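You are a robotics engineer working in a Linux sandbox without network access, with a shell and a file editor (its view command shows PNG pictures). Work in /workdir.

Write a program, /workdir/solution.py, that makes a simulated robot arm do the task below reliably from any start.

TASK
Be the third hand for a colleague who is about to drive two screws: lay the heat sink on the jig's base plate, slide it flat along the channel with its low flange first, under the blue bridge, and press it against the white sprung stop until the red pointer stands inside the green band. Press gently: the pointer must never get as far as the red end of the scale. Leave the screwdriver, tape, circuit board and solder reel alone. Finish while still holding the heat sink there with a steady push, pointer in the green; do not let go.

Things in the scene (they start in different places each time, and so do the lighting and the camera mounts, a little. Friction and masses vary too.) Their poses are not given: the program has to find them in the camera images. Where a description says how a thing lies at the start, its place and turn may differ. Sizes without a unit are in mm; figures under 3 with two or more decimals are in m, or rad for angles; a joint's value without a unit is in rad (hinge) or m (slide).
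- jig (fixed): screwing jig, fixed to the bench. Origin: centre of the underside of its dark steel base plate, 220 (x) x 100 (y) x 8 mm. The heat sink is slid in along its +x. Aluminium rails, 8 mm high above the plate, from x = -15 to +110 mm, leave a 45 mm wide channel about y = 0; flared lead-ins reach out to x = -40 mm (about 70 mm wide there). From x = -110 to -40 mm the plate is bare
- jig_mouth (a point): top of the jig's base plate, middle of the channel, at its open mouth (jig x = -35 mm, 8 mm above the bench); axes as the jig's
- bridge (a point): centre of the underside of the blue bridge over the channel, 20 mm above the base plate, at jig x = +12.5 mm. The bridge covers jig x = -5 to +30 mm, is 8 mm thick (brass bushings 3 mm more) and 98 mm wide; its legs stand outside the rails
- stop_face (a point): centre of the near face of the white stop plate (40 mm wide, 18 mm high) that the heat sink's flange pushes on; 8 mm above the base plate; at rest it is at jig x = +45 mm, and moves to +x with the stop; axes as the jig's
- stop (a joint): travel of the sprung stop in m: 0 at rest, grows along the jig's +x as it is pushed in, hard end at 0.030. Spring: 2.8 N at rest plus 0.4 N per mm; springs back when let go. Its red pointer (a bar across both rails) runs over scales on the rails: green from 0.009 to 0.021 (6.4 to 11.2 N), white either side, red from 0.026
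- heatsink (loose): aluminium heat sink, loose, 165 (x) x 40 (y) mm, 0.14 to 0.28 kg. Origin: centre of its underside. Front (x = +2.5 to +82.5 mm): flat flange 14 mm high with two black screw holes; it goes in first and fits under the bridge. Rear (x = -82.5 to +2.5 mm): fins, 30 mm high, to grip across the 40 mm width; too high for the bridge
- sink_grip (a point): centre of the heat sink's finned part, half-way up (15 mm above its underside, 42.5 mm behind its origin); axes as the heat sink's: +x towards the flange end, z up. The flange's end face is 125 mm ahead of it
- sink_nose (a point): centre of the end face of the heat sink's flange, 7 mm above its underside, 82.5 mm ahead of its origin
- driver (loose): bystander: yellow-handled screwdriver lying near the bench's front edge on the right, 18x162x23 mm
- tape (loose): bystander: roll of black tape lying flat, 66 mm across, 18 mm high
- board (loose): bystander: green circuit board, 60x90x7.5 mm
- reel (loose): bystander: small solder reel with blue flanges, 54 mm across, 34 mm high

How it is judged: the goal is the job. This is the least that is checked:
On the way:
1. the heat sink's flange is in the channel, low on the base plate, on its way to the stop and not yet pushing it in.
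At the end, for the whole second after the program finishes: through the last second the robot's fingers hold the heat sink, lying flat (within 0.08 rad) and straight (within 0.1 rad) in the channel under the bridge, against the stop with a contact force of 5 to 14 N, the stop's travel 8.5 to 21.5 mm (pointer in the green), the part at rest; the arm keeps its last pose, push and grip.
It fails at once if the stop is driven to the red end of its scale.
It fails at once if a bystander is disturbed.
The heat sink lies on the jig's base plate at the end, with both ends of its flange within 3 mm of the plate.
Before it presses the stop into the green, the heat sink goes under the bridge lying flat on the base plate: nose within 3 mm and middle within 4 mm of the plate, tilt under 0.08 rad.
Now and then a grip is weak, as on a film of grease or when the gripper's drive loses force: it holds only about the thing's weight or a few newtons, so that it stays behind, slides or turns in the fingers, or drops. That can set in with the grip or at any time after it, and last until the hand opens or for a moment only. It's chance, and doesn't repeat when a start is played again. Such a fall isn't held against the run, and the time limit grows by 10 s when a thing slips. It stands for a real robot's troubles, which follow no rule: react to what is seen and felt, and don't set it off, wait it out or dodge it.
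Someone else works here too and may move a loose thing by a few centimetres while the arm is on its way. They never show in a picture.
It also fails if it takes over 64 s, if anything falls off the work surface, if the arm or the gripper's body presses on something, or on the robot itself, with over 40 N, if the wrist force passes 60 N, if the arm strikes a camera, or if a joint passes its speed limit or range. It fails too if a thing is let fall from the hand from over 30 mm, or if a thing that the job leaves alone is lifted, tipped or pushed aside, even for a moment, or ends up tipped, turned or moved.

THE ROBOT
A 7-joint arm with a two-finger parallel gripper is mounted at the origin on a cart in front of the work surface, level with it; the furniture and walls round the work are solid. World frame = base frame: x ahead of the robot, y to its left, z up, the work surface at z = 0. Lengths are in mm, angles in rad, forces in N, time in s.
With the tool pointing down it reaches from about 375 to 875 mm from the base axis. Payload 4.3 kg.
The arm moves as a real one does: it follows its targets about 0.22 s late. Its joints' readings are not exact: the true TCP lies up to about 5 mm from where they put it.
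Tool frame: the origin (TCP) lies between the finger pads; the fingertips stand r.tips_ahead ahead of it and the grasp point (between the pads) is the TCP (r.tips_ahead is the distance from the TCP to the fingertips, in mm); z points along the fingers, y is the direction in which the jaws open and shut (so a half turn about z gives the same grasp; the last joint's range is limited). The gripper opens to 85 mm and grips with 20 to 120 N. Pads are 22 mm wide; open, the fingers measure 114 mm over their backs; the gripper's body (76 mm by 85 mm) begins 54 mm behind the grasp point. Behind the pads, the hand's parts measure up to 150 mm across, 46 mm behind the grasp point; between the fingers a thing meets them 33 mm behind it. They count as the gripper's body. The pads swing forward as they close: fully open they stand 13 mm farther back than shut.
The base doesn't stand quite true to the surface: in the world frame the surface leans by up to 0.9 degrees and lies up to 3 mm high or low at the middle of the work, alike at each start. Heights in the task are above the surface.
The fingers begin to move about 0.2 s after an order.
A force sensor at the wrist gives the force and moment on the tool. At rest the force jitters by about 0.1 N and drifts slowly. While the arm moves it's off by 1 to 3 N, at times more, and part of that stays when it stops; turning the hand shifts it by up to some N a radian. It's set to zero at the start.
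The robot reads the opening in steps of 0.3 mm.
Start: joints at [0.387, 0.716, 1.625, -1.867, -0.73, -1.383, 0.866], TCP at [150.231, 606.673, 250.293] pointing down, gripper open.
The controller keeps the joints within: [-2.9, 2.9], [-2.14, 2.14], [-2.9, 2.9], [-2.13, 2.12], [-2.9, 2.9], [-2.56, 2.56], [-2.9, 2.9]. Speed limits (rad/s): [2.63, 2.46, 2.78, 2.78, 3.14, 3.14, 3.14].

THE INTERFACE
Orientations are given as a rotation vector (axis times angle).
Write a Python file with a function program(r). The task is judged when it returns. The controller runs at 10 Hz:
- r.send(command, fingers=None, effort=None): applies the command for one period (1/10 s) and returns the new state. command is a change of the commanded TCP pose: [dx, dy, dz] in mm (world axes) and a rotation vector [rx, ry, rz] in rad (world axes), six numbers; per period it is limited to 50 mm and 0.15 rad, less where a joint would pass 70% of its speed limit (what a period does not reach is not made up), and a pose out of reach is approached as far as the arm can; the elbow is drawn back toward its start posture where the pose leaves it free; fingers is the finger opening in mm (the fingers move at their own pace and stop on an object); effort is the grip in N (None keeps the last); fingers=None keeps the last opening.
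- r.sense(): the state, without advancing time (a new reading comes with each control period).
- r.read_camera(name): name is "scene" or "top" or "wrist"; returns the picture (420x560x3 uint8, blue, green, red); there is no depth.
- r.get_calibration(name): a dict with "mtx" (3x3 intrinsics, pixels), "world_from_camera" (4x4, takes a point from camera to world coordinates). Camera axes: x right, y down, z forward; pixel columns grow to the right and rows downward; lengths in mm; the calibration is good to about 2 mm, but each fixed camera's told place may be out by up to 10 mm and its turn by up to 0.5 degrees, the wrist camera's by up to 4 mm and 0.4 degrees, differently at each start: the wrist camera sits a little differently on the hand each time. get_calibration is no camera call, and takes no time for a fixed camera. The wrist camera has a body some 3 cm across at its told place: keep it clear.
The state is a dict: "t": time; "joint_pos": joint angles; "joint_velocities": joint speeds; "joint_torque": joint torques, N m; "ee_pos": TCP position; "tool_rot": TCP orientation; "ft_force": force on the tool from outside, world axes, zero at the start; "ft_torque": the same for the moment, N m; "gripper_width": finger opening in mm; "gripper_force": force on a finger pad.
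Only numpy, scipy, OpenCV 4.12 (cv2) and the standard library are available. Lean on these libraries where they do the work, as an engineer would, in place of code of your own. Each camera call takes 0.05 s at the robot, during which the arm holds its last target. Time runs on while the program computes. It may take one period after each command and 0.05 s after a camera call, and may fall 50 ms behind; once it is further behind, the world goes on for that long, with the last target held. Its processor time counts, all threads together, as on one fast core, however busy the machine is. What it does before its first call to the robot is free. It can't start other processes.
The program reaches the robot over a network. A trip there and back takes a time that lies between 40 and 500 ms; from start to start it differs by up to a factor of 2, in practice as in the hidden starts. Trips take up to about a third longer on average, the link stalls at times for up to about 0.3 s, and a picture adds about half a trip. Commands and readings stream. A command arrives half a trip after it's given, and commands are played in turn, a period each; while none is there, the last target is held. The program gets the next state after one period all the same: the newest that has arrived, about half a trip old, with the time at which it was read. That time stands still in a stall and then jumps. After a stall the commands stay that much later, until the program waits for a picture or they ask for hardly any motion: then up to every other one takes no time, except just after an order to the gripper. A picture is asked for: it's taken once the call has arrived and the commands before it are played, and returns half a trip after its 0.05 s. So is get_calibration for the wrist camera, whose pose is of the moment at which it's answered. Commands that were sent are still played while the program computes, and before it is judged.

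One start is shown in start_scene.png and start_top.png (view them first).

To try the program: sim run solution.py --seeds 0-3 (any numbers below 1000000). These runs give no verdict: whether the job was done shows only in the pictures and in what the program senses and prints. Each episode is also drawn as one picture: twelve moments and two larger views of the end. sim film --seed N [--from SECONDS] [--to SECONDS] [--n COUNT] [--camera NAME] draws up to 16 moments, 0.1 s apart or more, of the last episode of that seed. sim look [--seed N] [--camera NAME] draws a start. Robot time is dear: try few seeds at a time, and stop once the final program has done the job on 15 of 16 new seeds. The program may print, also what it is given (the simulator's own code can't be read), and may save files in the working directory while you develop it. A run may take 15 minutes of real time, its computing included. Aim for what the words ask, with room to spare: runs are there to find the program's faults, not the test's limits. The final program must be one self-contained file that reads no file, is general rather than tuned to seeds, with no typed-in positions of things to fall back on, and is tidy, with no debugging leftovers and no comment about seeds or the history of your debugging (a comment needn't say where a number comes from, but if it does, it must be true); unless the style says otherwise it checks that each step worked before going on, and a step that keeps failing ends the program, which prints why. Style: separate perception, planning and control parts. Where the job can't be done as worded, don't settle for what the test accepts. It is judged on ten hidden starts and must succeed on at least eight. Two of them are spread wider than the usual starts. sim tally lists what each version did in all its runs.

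View /workdir/start_scene.png

View /workdir/start_top.png

```bash
cd /workdir; ls -la; sim --help; sim run --help; sim look --help; sim film --help; nproc
```

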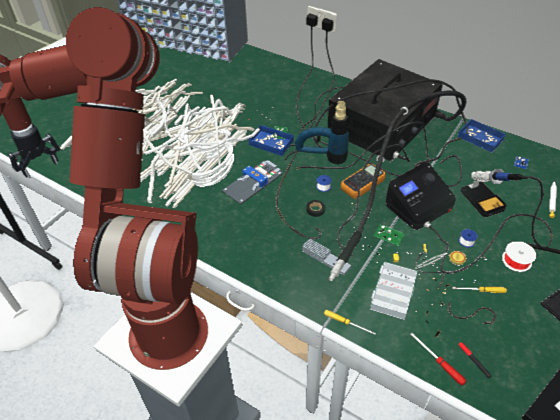

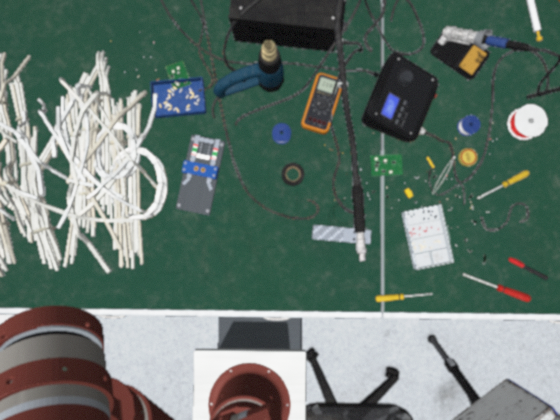

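```text
total 748
drwxr-xr-x  3 agent agent   4096 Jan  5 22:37 .
drwxr-xr-x 23 root  root    4096 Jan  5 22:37 ..
drwxr-xr-x  2 agent agent   4096 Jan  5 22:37 pics
-rw-r--r--  1 agent agent 377331 Jan  1  1970 start_scene.png
-rw-r--r--  1 agent agent 369449 Jan  1  1970 start_top.png
usage: sim [-h] {run,look,film,tally} ...

positional arguments:
  {run,look,film,tally}

options:
  -h, --help            show this help message and exit
usage: sim run [-h] [--seeds SEEDS] [--film] program

positional arguments:
  program

options:
  -h, --help     show this help message and exit
  --seeds SEEDS
  --film
usage: sim look [-h] [--seed SEED] [--camera CAMERA]

options:
  -h, --help       show this help message and exit
  --seed SEED
  --camera CAMERA
usage: sim film [-h] [--seed SEED] [--from START] [--to STOP] [--n N]
                [--camera CAMERA]

options:
  -h, --help       show this help message and exit
  --seed SEED
  --from START
  --to STOP
  --n N
  --camera CAMERA
4
```

```bash
cd /workdir; for s in 0 1 2 3 4 5; do sim look --seed $s --camera top; done; sim look --seed 0 --camera wrist; sim look --seed 1; ls -la pics; python3 -c "import cv2,scipy;print(cv2.__version__,scipy.__version__)"
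```

```text
picture: /workdir/pics/look_1.png
picture: /workdir/pics/look_2.png
picture: /workdir/pics/look_3.png
picture: /workdir/pics/look_4.png
picture: /workdir/pics/look_5.png
picture: /workdir/pics/look_6.png
picture: /workdir/pics/look_7.png
picture: /workdir/pics/look_8.png
total 2928
drwxr-xr-x 2 agent agent   4096 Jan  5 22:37 .
drwxr-xr-x 3 agent agent   4096 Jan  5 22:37 ..
-rw-r--r-- 1 agent agent 367056 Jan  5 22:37 look_1.png
-rw-r--r-- 1 agent agent 370049 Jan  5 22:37 look_2.png
-rw-r--r-- 1 agent agent 374184 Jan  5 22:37 look_3.png
-rw-r--r-- 1 agent agent 370806 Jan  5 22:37 look_4.png
-rw-r--r-- 1 agent agent 372103 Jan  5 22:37 look_5.png
-rw-r--r-- 1 agent agent 374905 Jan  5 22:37 look_6.png
-rw-r--r-- 1 agent agent 362940 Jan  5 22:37 look_7.png
-rw-r--r-- 1 agent agent 381293 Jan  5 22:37 look_8.png
4.12.0 1.16.1
```

```bash
cd /workdir; python3 -c "
import cv2,numpy as np
I=[cv2.imread(f'pics/look_{i}.png') for i in range(1,9)]
cv2.imwrite('m.png',np.vstack([np.hstack(I[0:3]),np.hstack(I[3:6]),np.hstack([I[6],I[7],I[7]*0])]))
a=cv2.imread('start_top.png')[100:320,150:450];b=cv2.imread('start_scene.png')[120:340,170:470]
cv2.imwrite('z.png',cv2.resize(np.hstack([a,b]),None,fx=3,fy=3,interpolation=cv2.INTER_CUBIC))"
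```

View /workdir/m.png

View /workdir/z.png

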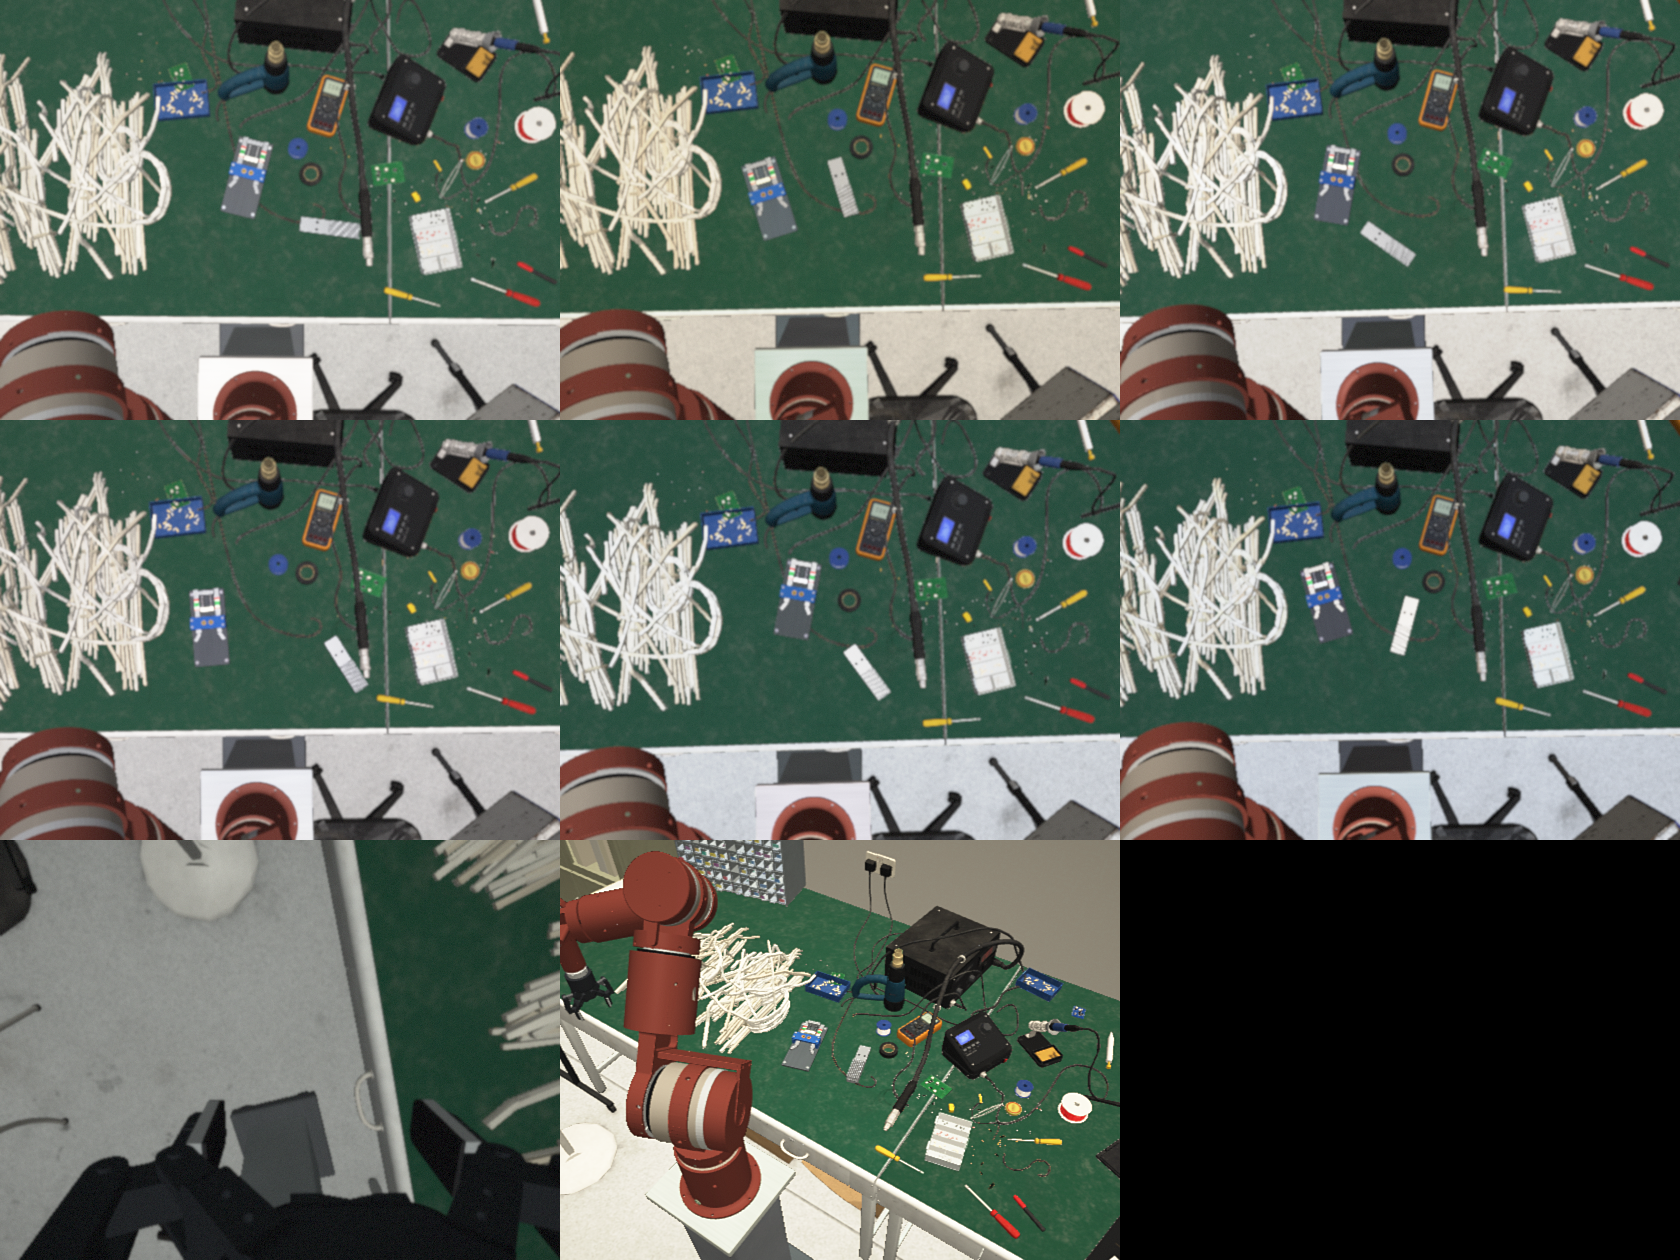

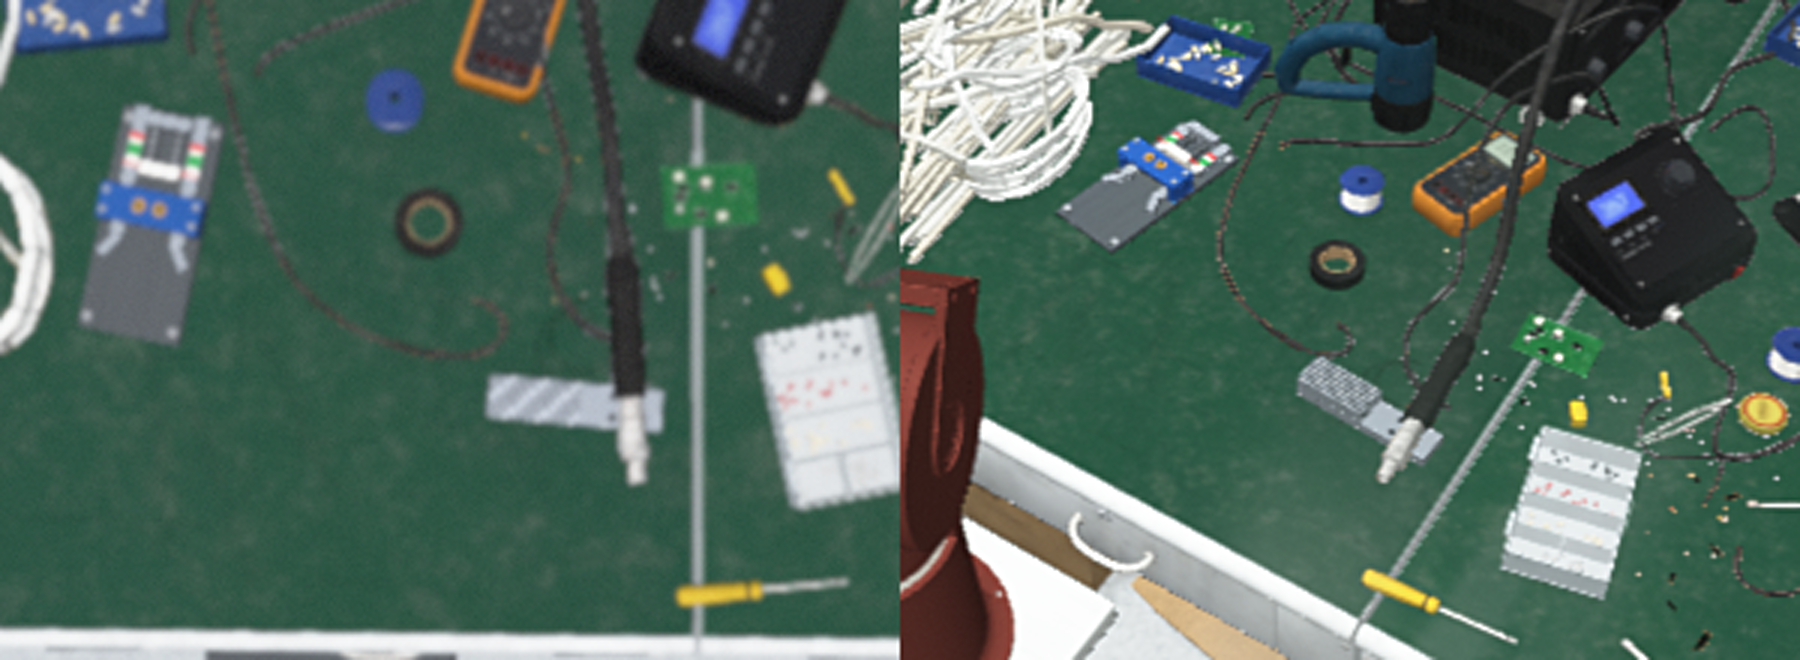

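```bash
cd /workdir; mkdir -p d; cat > probe.py <<'E'
import numpy as np, cv2, pickle
from scipy.spatial.transform import Rotation as R
np.set_printoptions(precision=3,suppress=True,linewidth=150)
def program(r):
    s=r.sense(); print(s, r.tips_ahead)
    print(R.from_rotvec(s['tool_rot']).as_matrix())
    for n in ('scene','top','wrist'):
        c=r.get_calibration(n); print(n,c)
    T=np.eye(4);T[:3,:3]=R.from_rotvec(s['tool_rot']).as_matrix();T[:3,3]=s['ee_pos']
    print(np.linalg.inv(T)@c['world_from_camera'])
    print(r.sense()['t'], [a for a in dir(r) if a[0]!='_'])
E
sim run probe.py --seeds 0; for s in $(seq 6 29); do sim look --seed $s --camera top >/dev/null; done; python3 -c "
import cv2,numpy as np
I=[cv2.imread(f'pics/look_{i}.png')[90:330,140:440] for i in range(9,33)]
cv2.imwrite('m.png',np.vstack([np.hstack(I[k*6:k*6+6]) for k in range(4)]))"; ls pics
```

View /workdir/m.png

```text
seed 0: ran (1.47 s)
  peaks (forces smoothed over 0.04 s; joint_speed as a share of its limit): {'wrist_N': 0.02, 'joint_speed': 0.0}
  printed:
    {'t': 0.0, 'joint_pos': array([ 0.387,  0.716,  1.624, -1.867, -0.73 , -1.383,  0.866]), 'joint_velocities': array([-0.001, -0.   , -0.001, -0.   ,  0.   ,  0.002,  0.   ]), 'joint_torque': array([  0.856, -87.971,  26.609,  29.179,  -1.659,   0.017,   0.021]), 'ee_pos': array([150.254, 606.462, 249.906]), 'tool_rot': array([ 2.474,  1.936, -0.001]), 'ft_force': array([0., 0., 0.]), 'ft_torque': array([-0.003, -0.002, -0.005]), 'gripper_force': 0.0, 'gripper_width': 85.33999999999999} 19.0
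    [[ 0.24   0.971 -0.   ]
     [ 0.971 -0.24  -0.001]
     [-0.001 -0.    -1.   ]]
    scene {'mtx': array([[545.195,   0.   , 283.192],
           [  0.   , 545.195, 216.435],
           [  0.   ,   0.   ,   1.   ]]), 'world_from_camera': array([[   0.528,   -0.64 ,    0.559, -494.305],
           [  -0.849,   -0.382,    0.366, -754.995],
           [  -0.021,   -0.667,   -0.745, 1422.62 ],
           [   0.   ,    0.   ,    0.   ,    1.   ]])}
    top {'mtx': array([[479.484,   0.   , 274.841],
           [  0.   , 479.484, 210.062],
           [  0.   ,   0.   ,   1.   ]]), 'world_from_camera': array([[  -0.   ,   -0.998,    0.057,  491.11 ],
           [  -1.   ,    0.   ,   -0.003,  -47.944],
           [   0.003,   -0.057,   -0.998, 1366.443],
           [   0.   ,    0.   ,    0.   ,    1.   ]])}
    wrist {'mtx': array([[308.531,   0.   , 279.544],
           [  0.   , 308.531, 206.225],
           [  0.   ,   0.   ,   1.   ]]), 'world_from_camera': array([[  0.971,  -0.232,  -0.065, 149.562],
           [ -0.241,  -0.935,  -0.259, 675.675],
           [ -0.001,   0.267,  -0.964, 374.801],
           [  0.   ,   0.   ,   0.   ,   1.   ]])}
    [[  -0.      -0.964   -0.266   66.926]
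     [   1.      -0.      -0.001  -17.348]
     [   0.001   -0.266    0.964 -124.938]
     [   0.       0.       0.       1.   ]]
    0.0917 ['Unreachable', 'get_calibration', 'read_camera', 'send', 'sense', 'tips_ahead']
1 run
look_1.png
look_10.png
look_11.png
look_12.png
look_13.png
look_14.png
look_15.png
look_16.png
look_17.png
look_18.png
look_19.png
look_2.png
look_20.png
look_21.png
look_22.png
look_23.png
look_24.png
look_25.png
look_26.png
look_27.png
look_28.png
look_29.png
look_3.png
look_30.png
look_31.png
look_32.png
look_4.png
look_5.png
look_6.png
look_7.png
look_8.png
look_9.png
```

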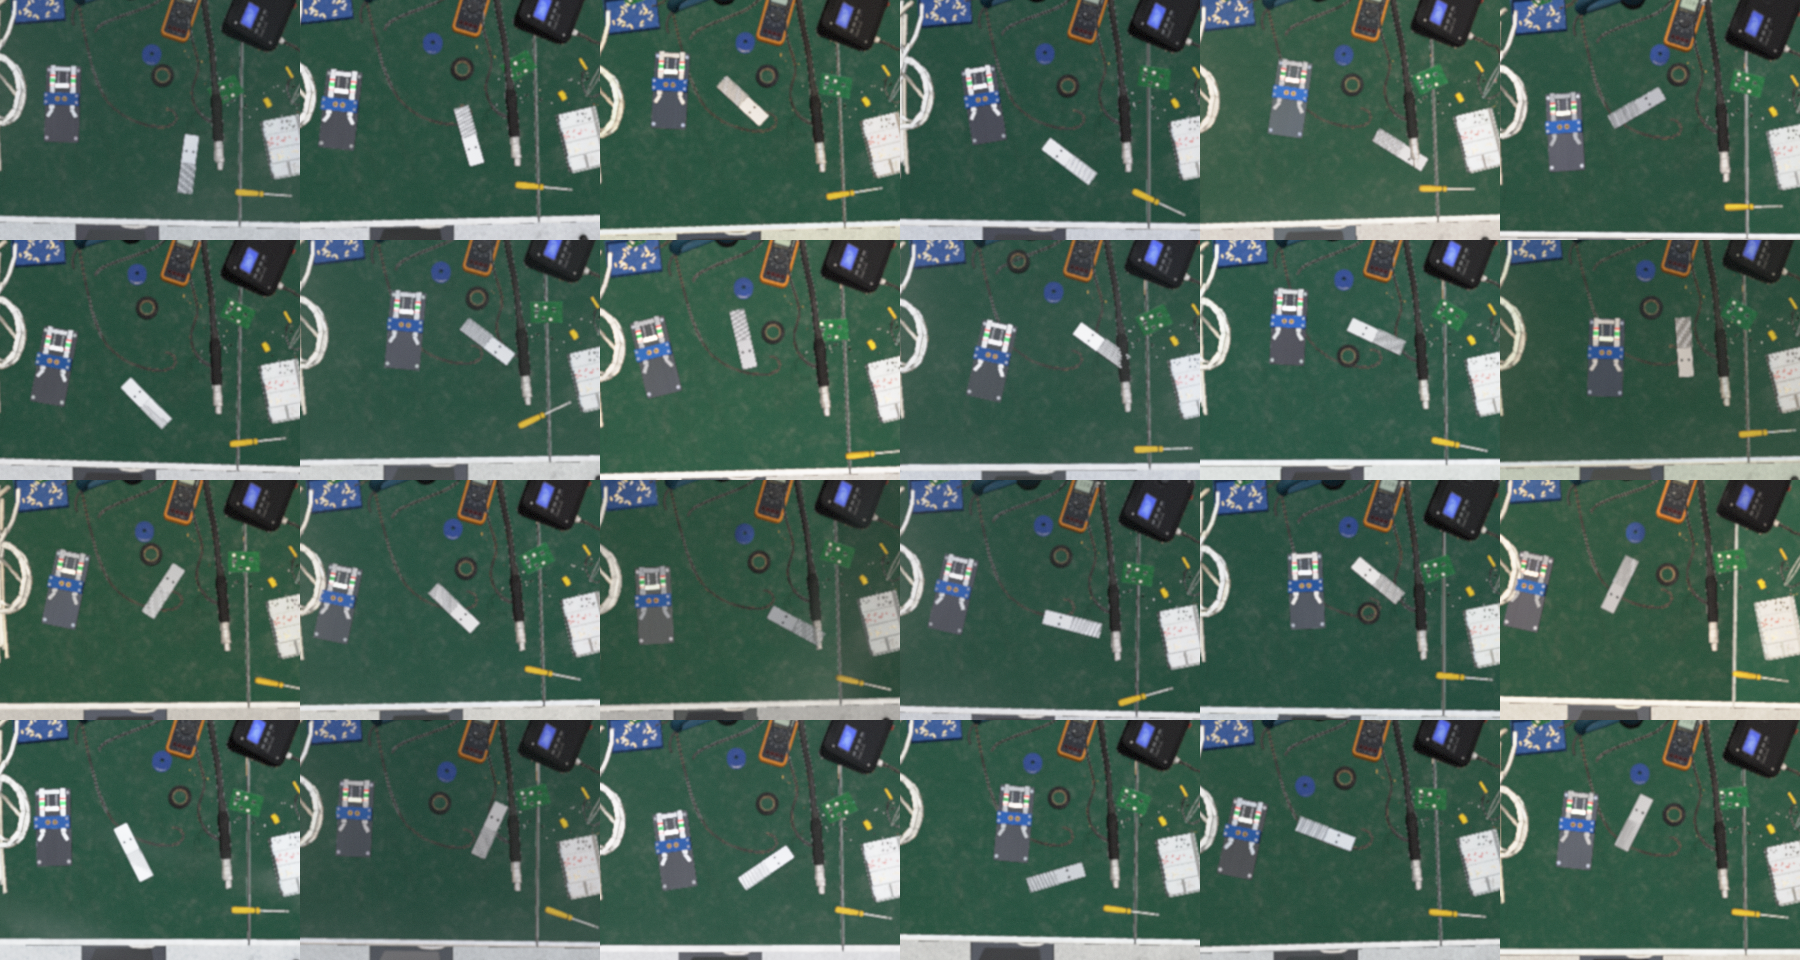

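```bash
cd /workdir; cat > probe.py <<'E'
import numpy as np, cv2, pickle
from scipy.spatial.transform import Rotation as R
np.set_printoptions(precision=3,suppress=True,linewidth=150)
def rot(yaw,tilt=0): return R.from_euler('z',yaw)*R.from_euler('y',-tilt)*R.from_euler('x',np.pi)
def program(r):
    log=[];pics=[]
    def send(c,**k):
        s=r.send(c,**k);log.append((np.array(c),s));return s
    def wait(n,**k):
        for i in range(n): s=send(np.zeros(6),**k)
        return s
    def move(p,Q,v=350,w=1.3):
        s=r.sense();d=np.array(p)-s['ee_pos'];e=(Q*R.from_rotvec(s['tool_rot']).inv()).as_rotvec()
        n=int(max(np.linalg.norm(d)/v,np.linalg.norm(e)/w)*15.7)+4
        u=np.diff(.5-.5*np.cos(np.linspace(0,np.pi,n+1)))
        for k in u: send(np.r_[d,e]*k)
        s=wait(8);print(round(s['t'],2),s['ee_pos']-p,s['joint_pos'],s['ft_force'],s['ft_torque'],s['gripper_width'],s['gripper_force'])
    def pic(n='wrist'):
        t=r.sense()['t'];im=r.read_camera(n);t1=r.sense()['t'];c=r.get_calibration(n);pics.append((n,im,c,r.sense()));print('pic',t,t1,r.sense()['t']);return im,c
    im,c=pic('top');pic('scene');pic()
    def bp(u,v,z):
        T=c['world_from_camera'];d=T[:3,:3]@np.linalg.inv(c['mtx'])@[u,v,1];return T[:3,3]+d*(z-T[2,3])/d[2]
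    j=bp(207,197,8);a=bp(275,159,14);b=bp(291,215,30)
    jy=0.26; sy=np.arctan2(*(a-b)[[1,0]]);sc=(a+b)/2;sc[2]=0;j[2]=0
    ex=lambda y:np.array([np.cos(y),np.sin(y),0]);Z=np.array([0,0,1])
    print(j,sc,sy)
    T=.26
    move(j-30*ex(jy)+140*Z,rot(jy,T));pic()
    move(j-30*ex(jy)+75*Z,rot(jy,T));pic()
    move(sc-30*ex(sy)+140*Z,rot(sy,T));pic()
    move(sc+140*Z,rot(sy+1.5,0));pic()
    wait(1,fingers=60)
    move(sc-30*ex(sy)+70*Z,rot(sy,T));pic()
    move(sc-30*ex(sy)+27*Z,rot(sy,T),v=100);pic()
    wait(12,fingers=0,effort=80);pic()
    move(sc-30*ex(sy)+70*Z,rot(sy,T));pic()
    move(j-100*ex(jy)+75*Z,rot(jy,T));pic()
    move(j-150*ex(jy)+55*Z,rot(jy,T));pic();pic('top');pic('scene')
    pickle.dump((log,pics),open('d/p1.pkl','wb'))
E
sim run probe.py --seeds 1; python3 -c "
import cv2,numpy as np,pickle
l,p=pickle.load(open('d/p1.pkl','rb'));I=[x[1] for x in p[3:]]
cv2.imwrite('m.png',np.vstack([np.hstack(I[k*3:k*3+3]) for k in range(4)]))"
```

View /workdir/m.png

```text
seed 1: stopped at 21.74 s: the force at the wrist passed 60 N (21.74 s)
  peaks (forces smoothed over 0.04 s; joint_speed as a share of its limit): {'wrist_N': 62.09, 'joint_speed': 0.68}
  printed:
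    pic 0.0 0.275 0.275
    pic 0.275 0.7083 0.7083
    pic 0.7083 1.15 1.3833
    [571.283 126.111   0.   ] [594.984 -88.209   0.   ] 0.2538391672237404
    5.38 [-17.003  16.074  -1.826] [ 0.319  0.473  0.043 -2.061 -0.106 -0.377  0.144] [-2.523 -0.114 -0.152] [-0.035  0.175 -0.005] 85.33999999999999 0.0
    pic 5.3833 5.8083 6.0833
    7.48 [0.386 0.324 0.611] [ 0.304  0.614  0.009 -2.073 -0.095 -0.195  0.141] [-2.778 -0.249 -0.307] [-0.045  0.181  0.006] 85.33999999999999 0.0
    pic 7.4833 7.9167 8.1417
    10.38 [-0.815  1.438 -1.135] [-0.35   0.469  0.275 -2.025 -0.072 -0.423 -0.312] [-2.358 -0.274 -0.37 ] [-0.041  0.183 -0.018] 85.33999999999999 0.0
    pic 10.3833 10.8 11.1167
    14.12 [ 0.136 -0.168  0.266] [-0.688  0.59   0.881 -1.918 -0.576 -0.907 -1.273] [0.764 0.827 0.017] [ 0.001 -0.009 -0.02 ] 85.33999999999999 0.0
    pic 14.1167 14.525 14.775
    17.88 [ 0.232 -0.063  0.333] [-0.382  0.591  0.31  -2.105 -0.308 -0.237 -0.106] [-2.477 -0.184 -0.31 ] [-0.037  0.165 -0.013] 59.989 0.0
    pic 17.875 18.3333 18.5917
    20.38 [ 0.058 -0.159  0.706] [-0.326  0.687  0.235 -2.097 -0.33  -0.138 -0.093] [-2.388 -0.245 -0.379] [-0.051  0.174 -0.012] 59.989 0.0
    pic 20.3833 20.8333 21.0833
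seed 1 drawn, picture: /workdir/pics/film_2_1.png
1 run
Traceback (most recent call last):
  File "<string>", line 3, in <module>
    l,p=pickle.load(open('d/p1.pkl','rb'));I=[x[1] for x in p[3:]]
                    ~~~~^^^^^^^^^^^^^^^^^
FileNotFoundError: [Errno 2] No such file or directory: 'd/p1.pkl'
```

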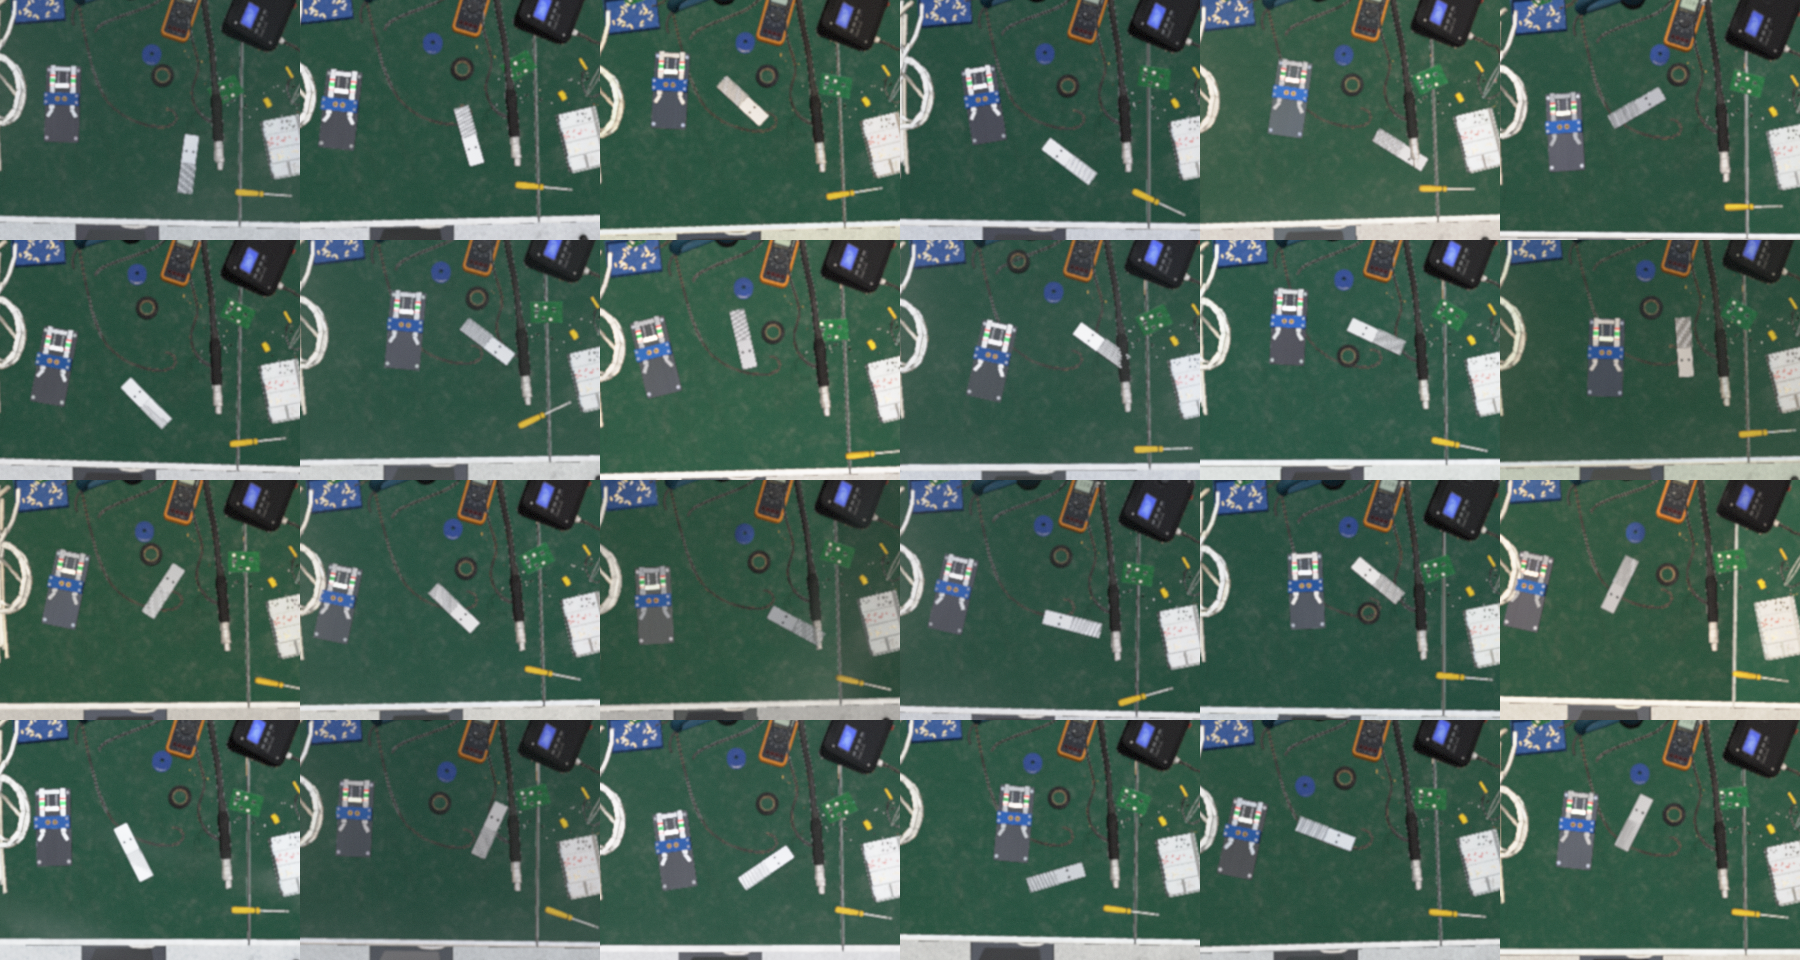

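View /workdir/pics/film_2_1.png

```bash
cd /workdir; sim film --seed 1 --from 5.5 --to 21.7 --n 12 --camera wrist
```

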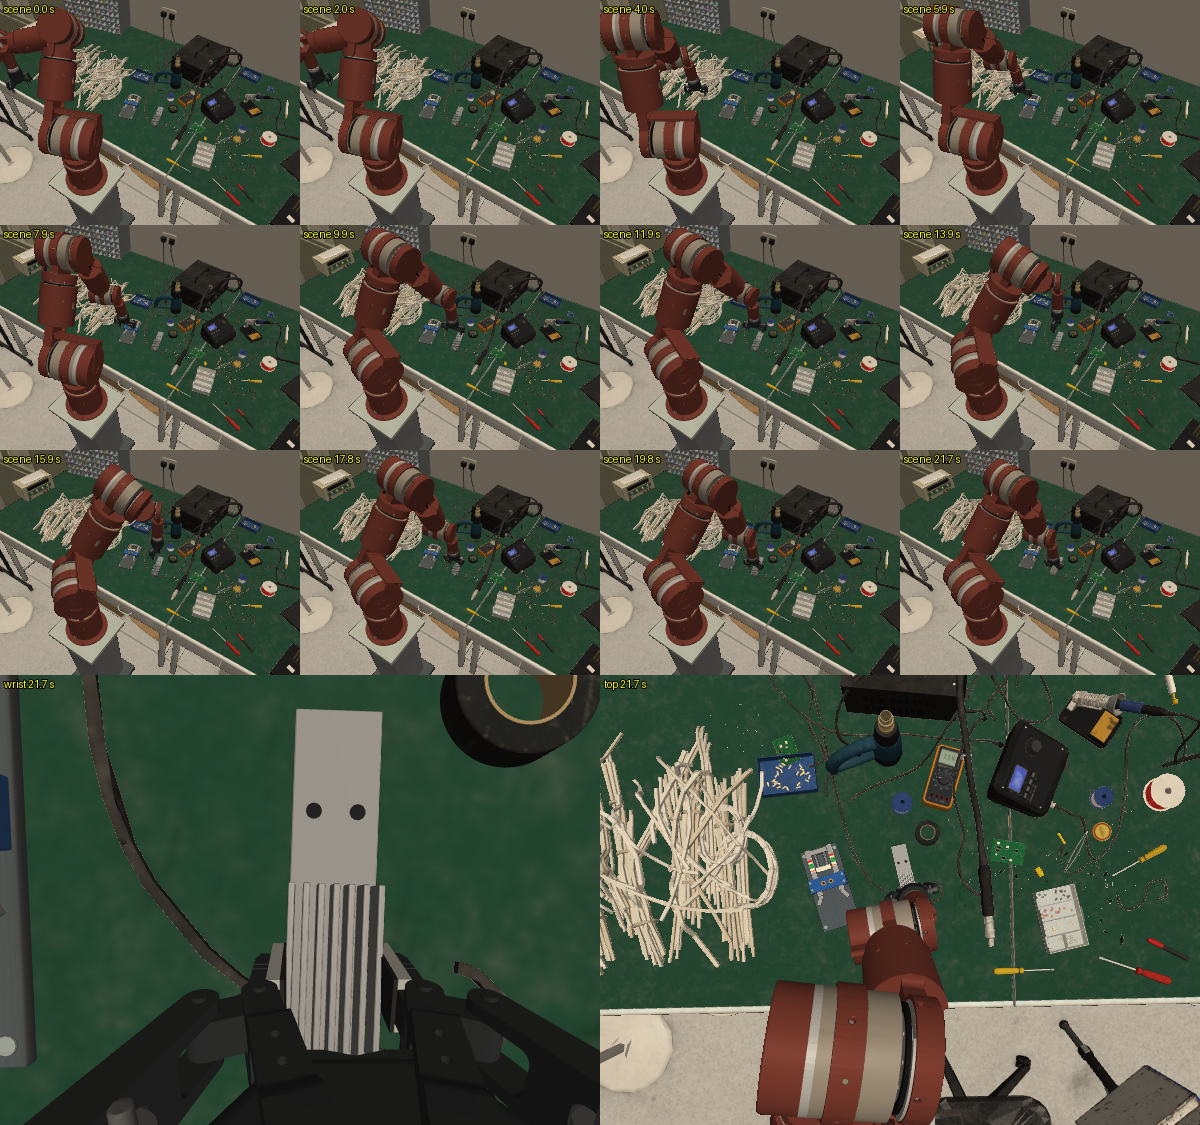

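```text
picture: /workdir/pics/part_0_1.png
```

View /workdir/pics/part_0_1.png

```bash
cd /workdir; sim film --seed 1 --from 21.3 --to 21.74 --n 4 --camera wrist; ls pics | grep -v look
```

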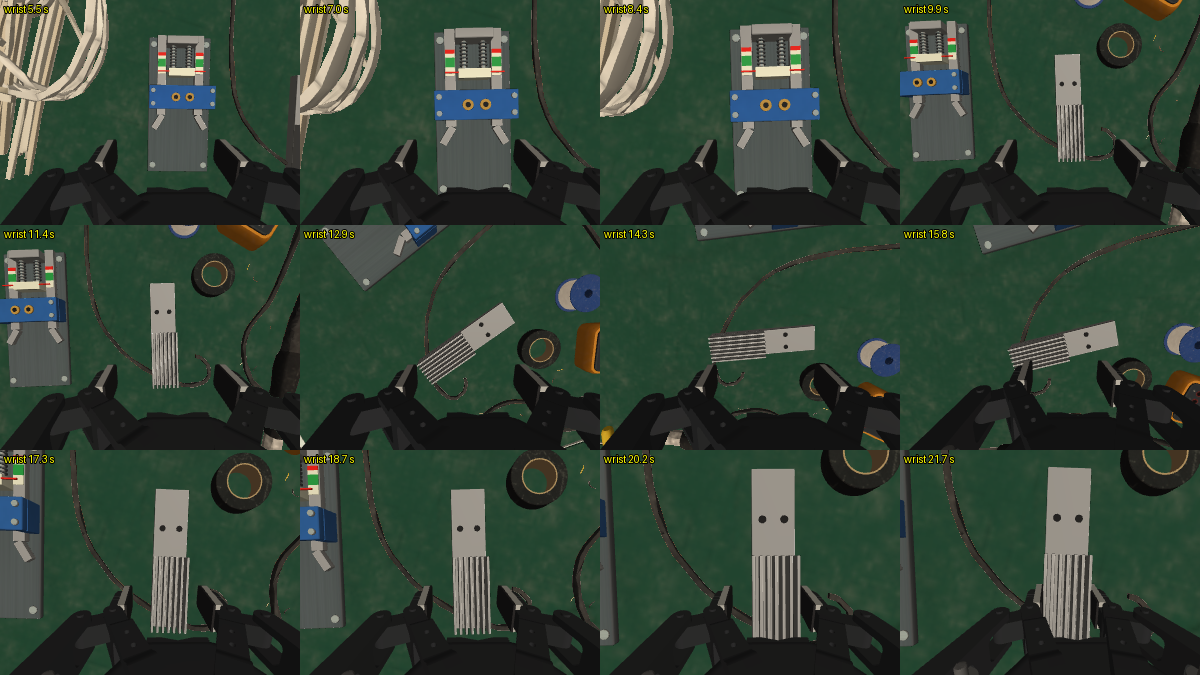

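```text
picture: /workdir/pics/part_1_1.png
film_2_1.png
part_0_1.png
part_1_1.png
```

View /workdir/pics/part_1_1.png

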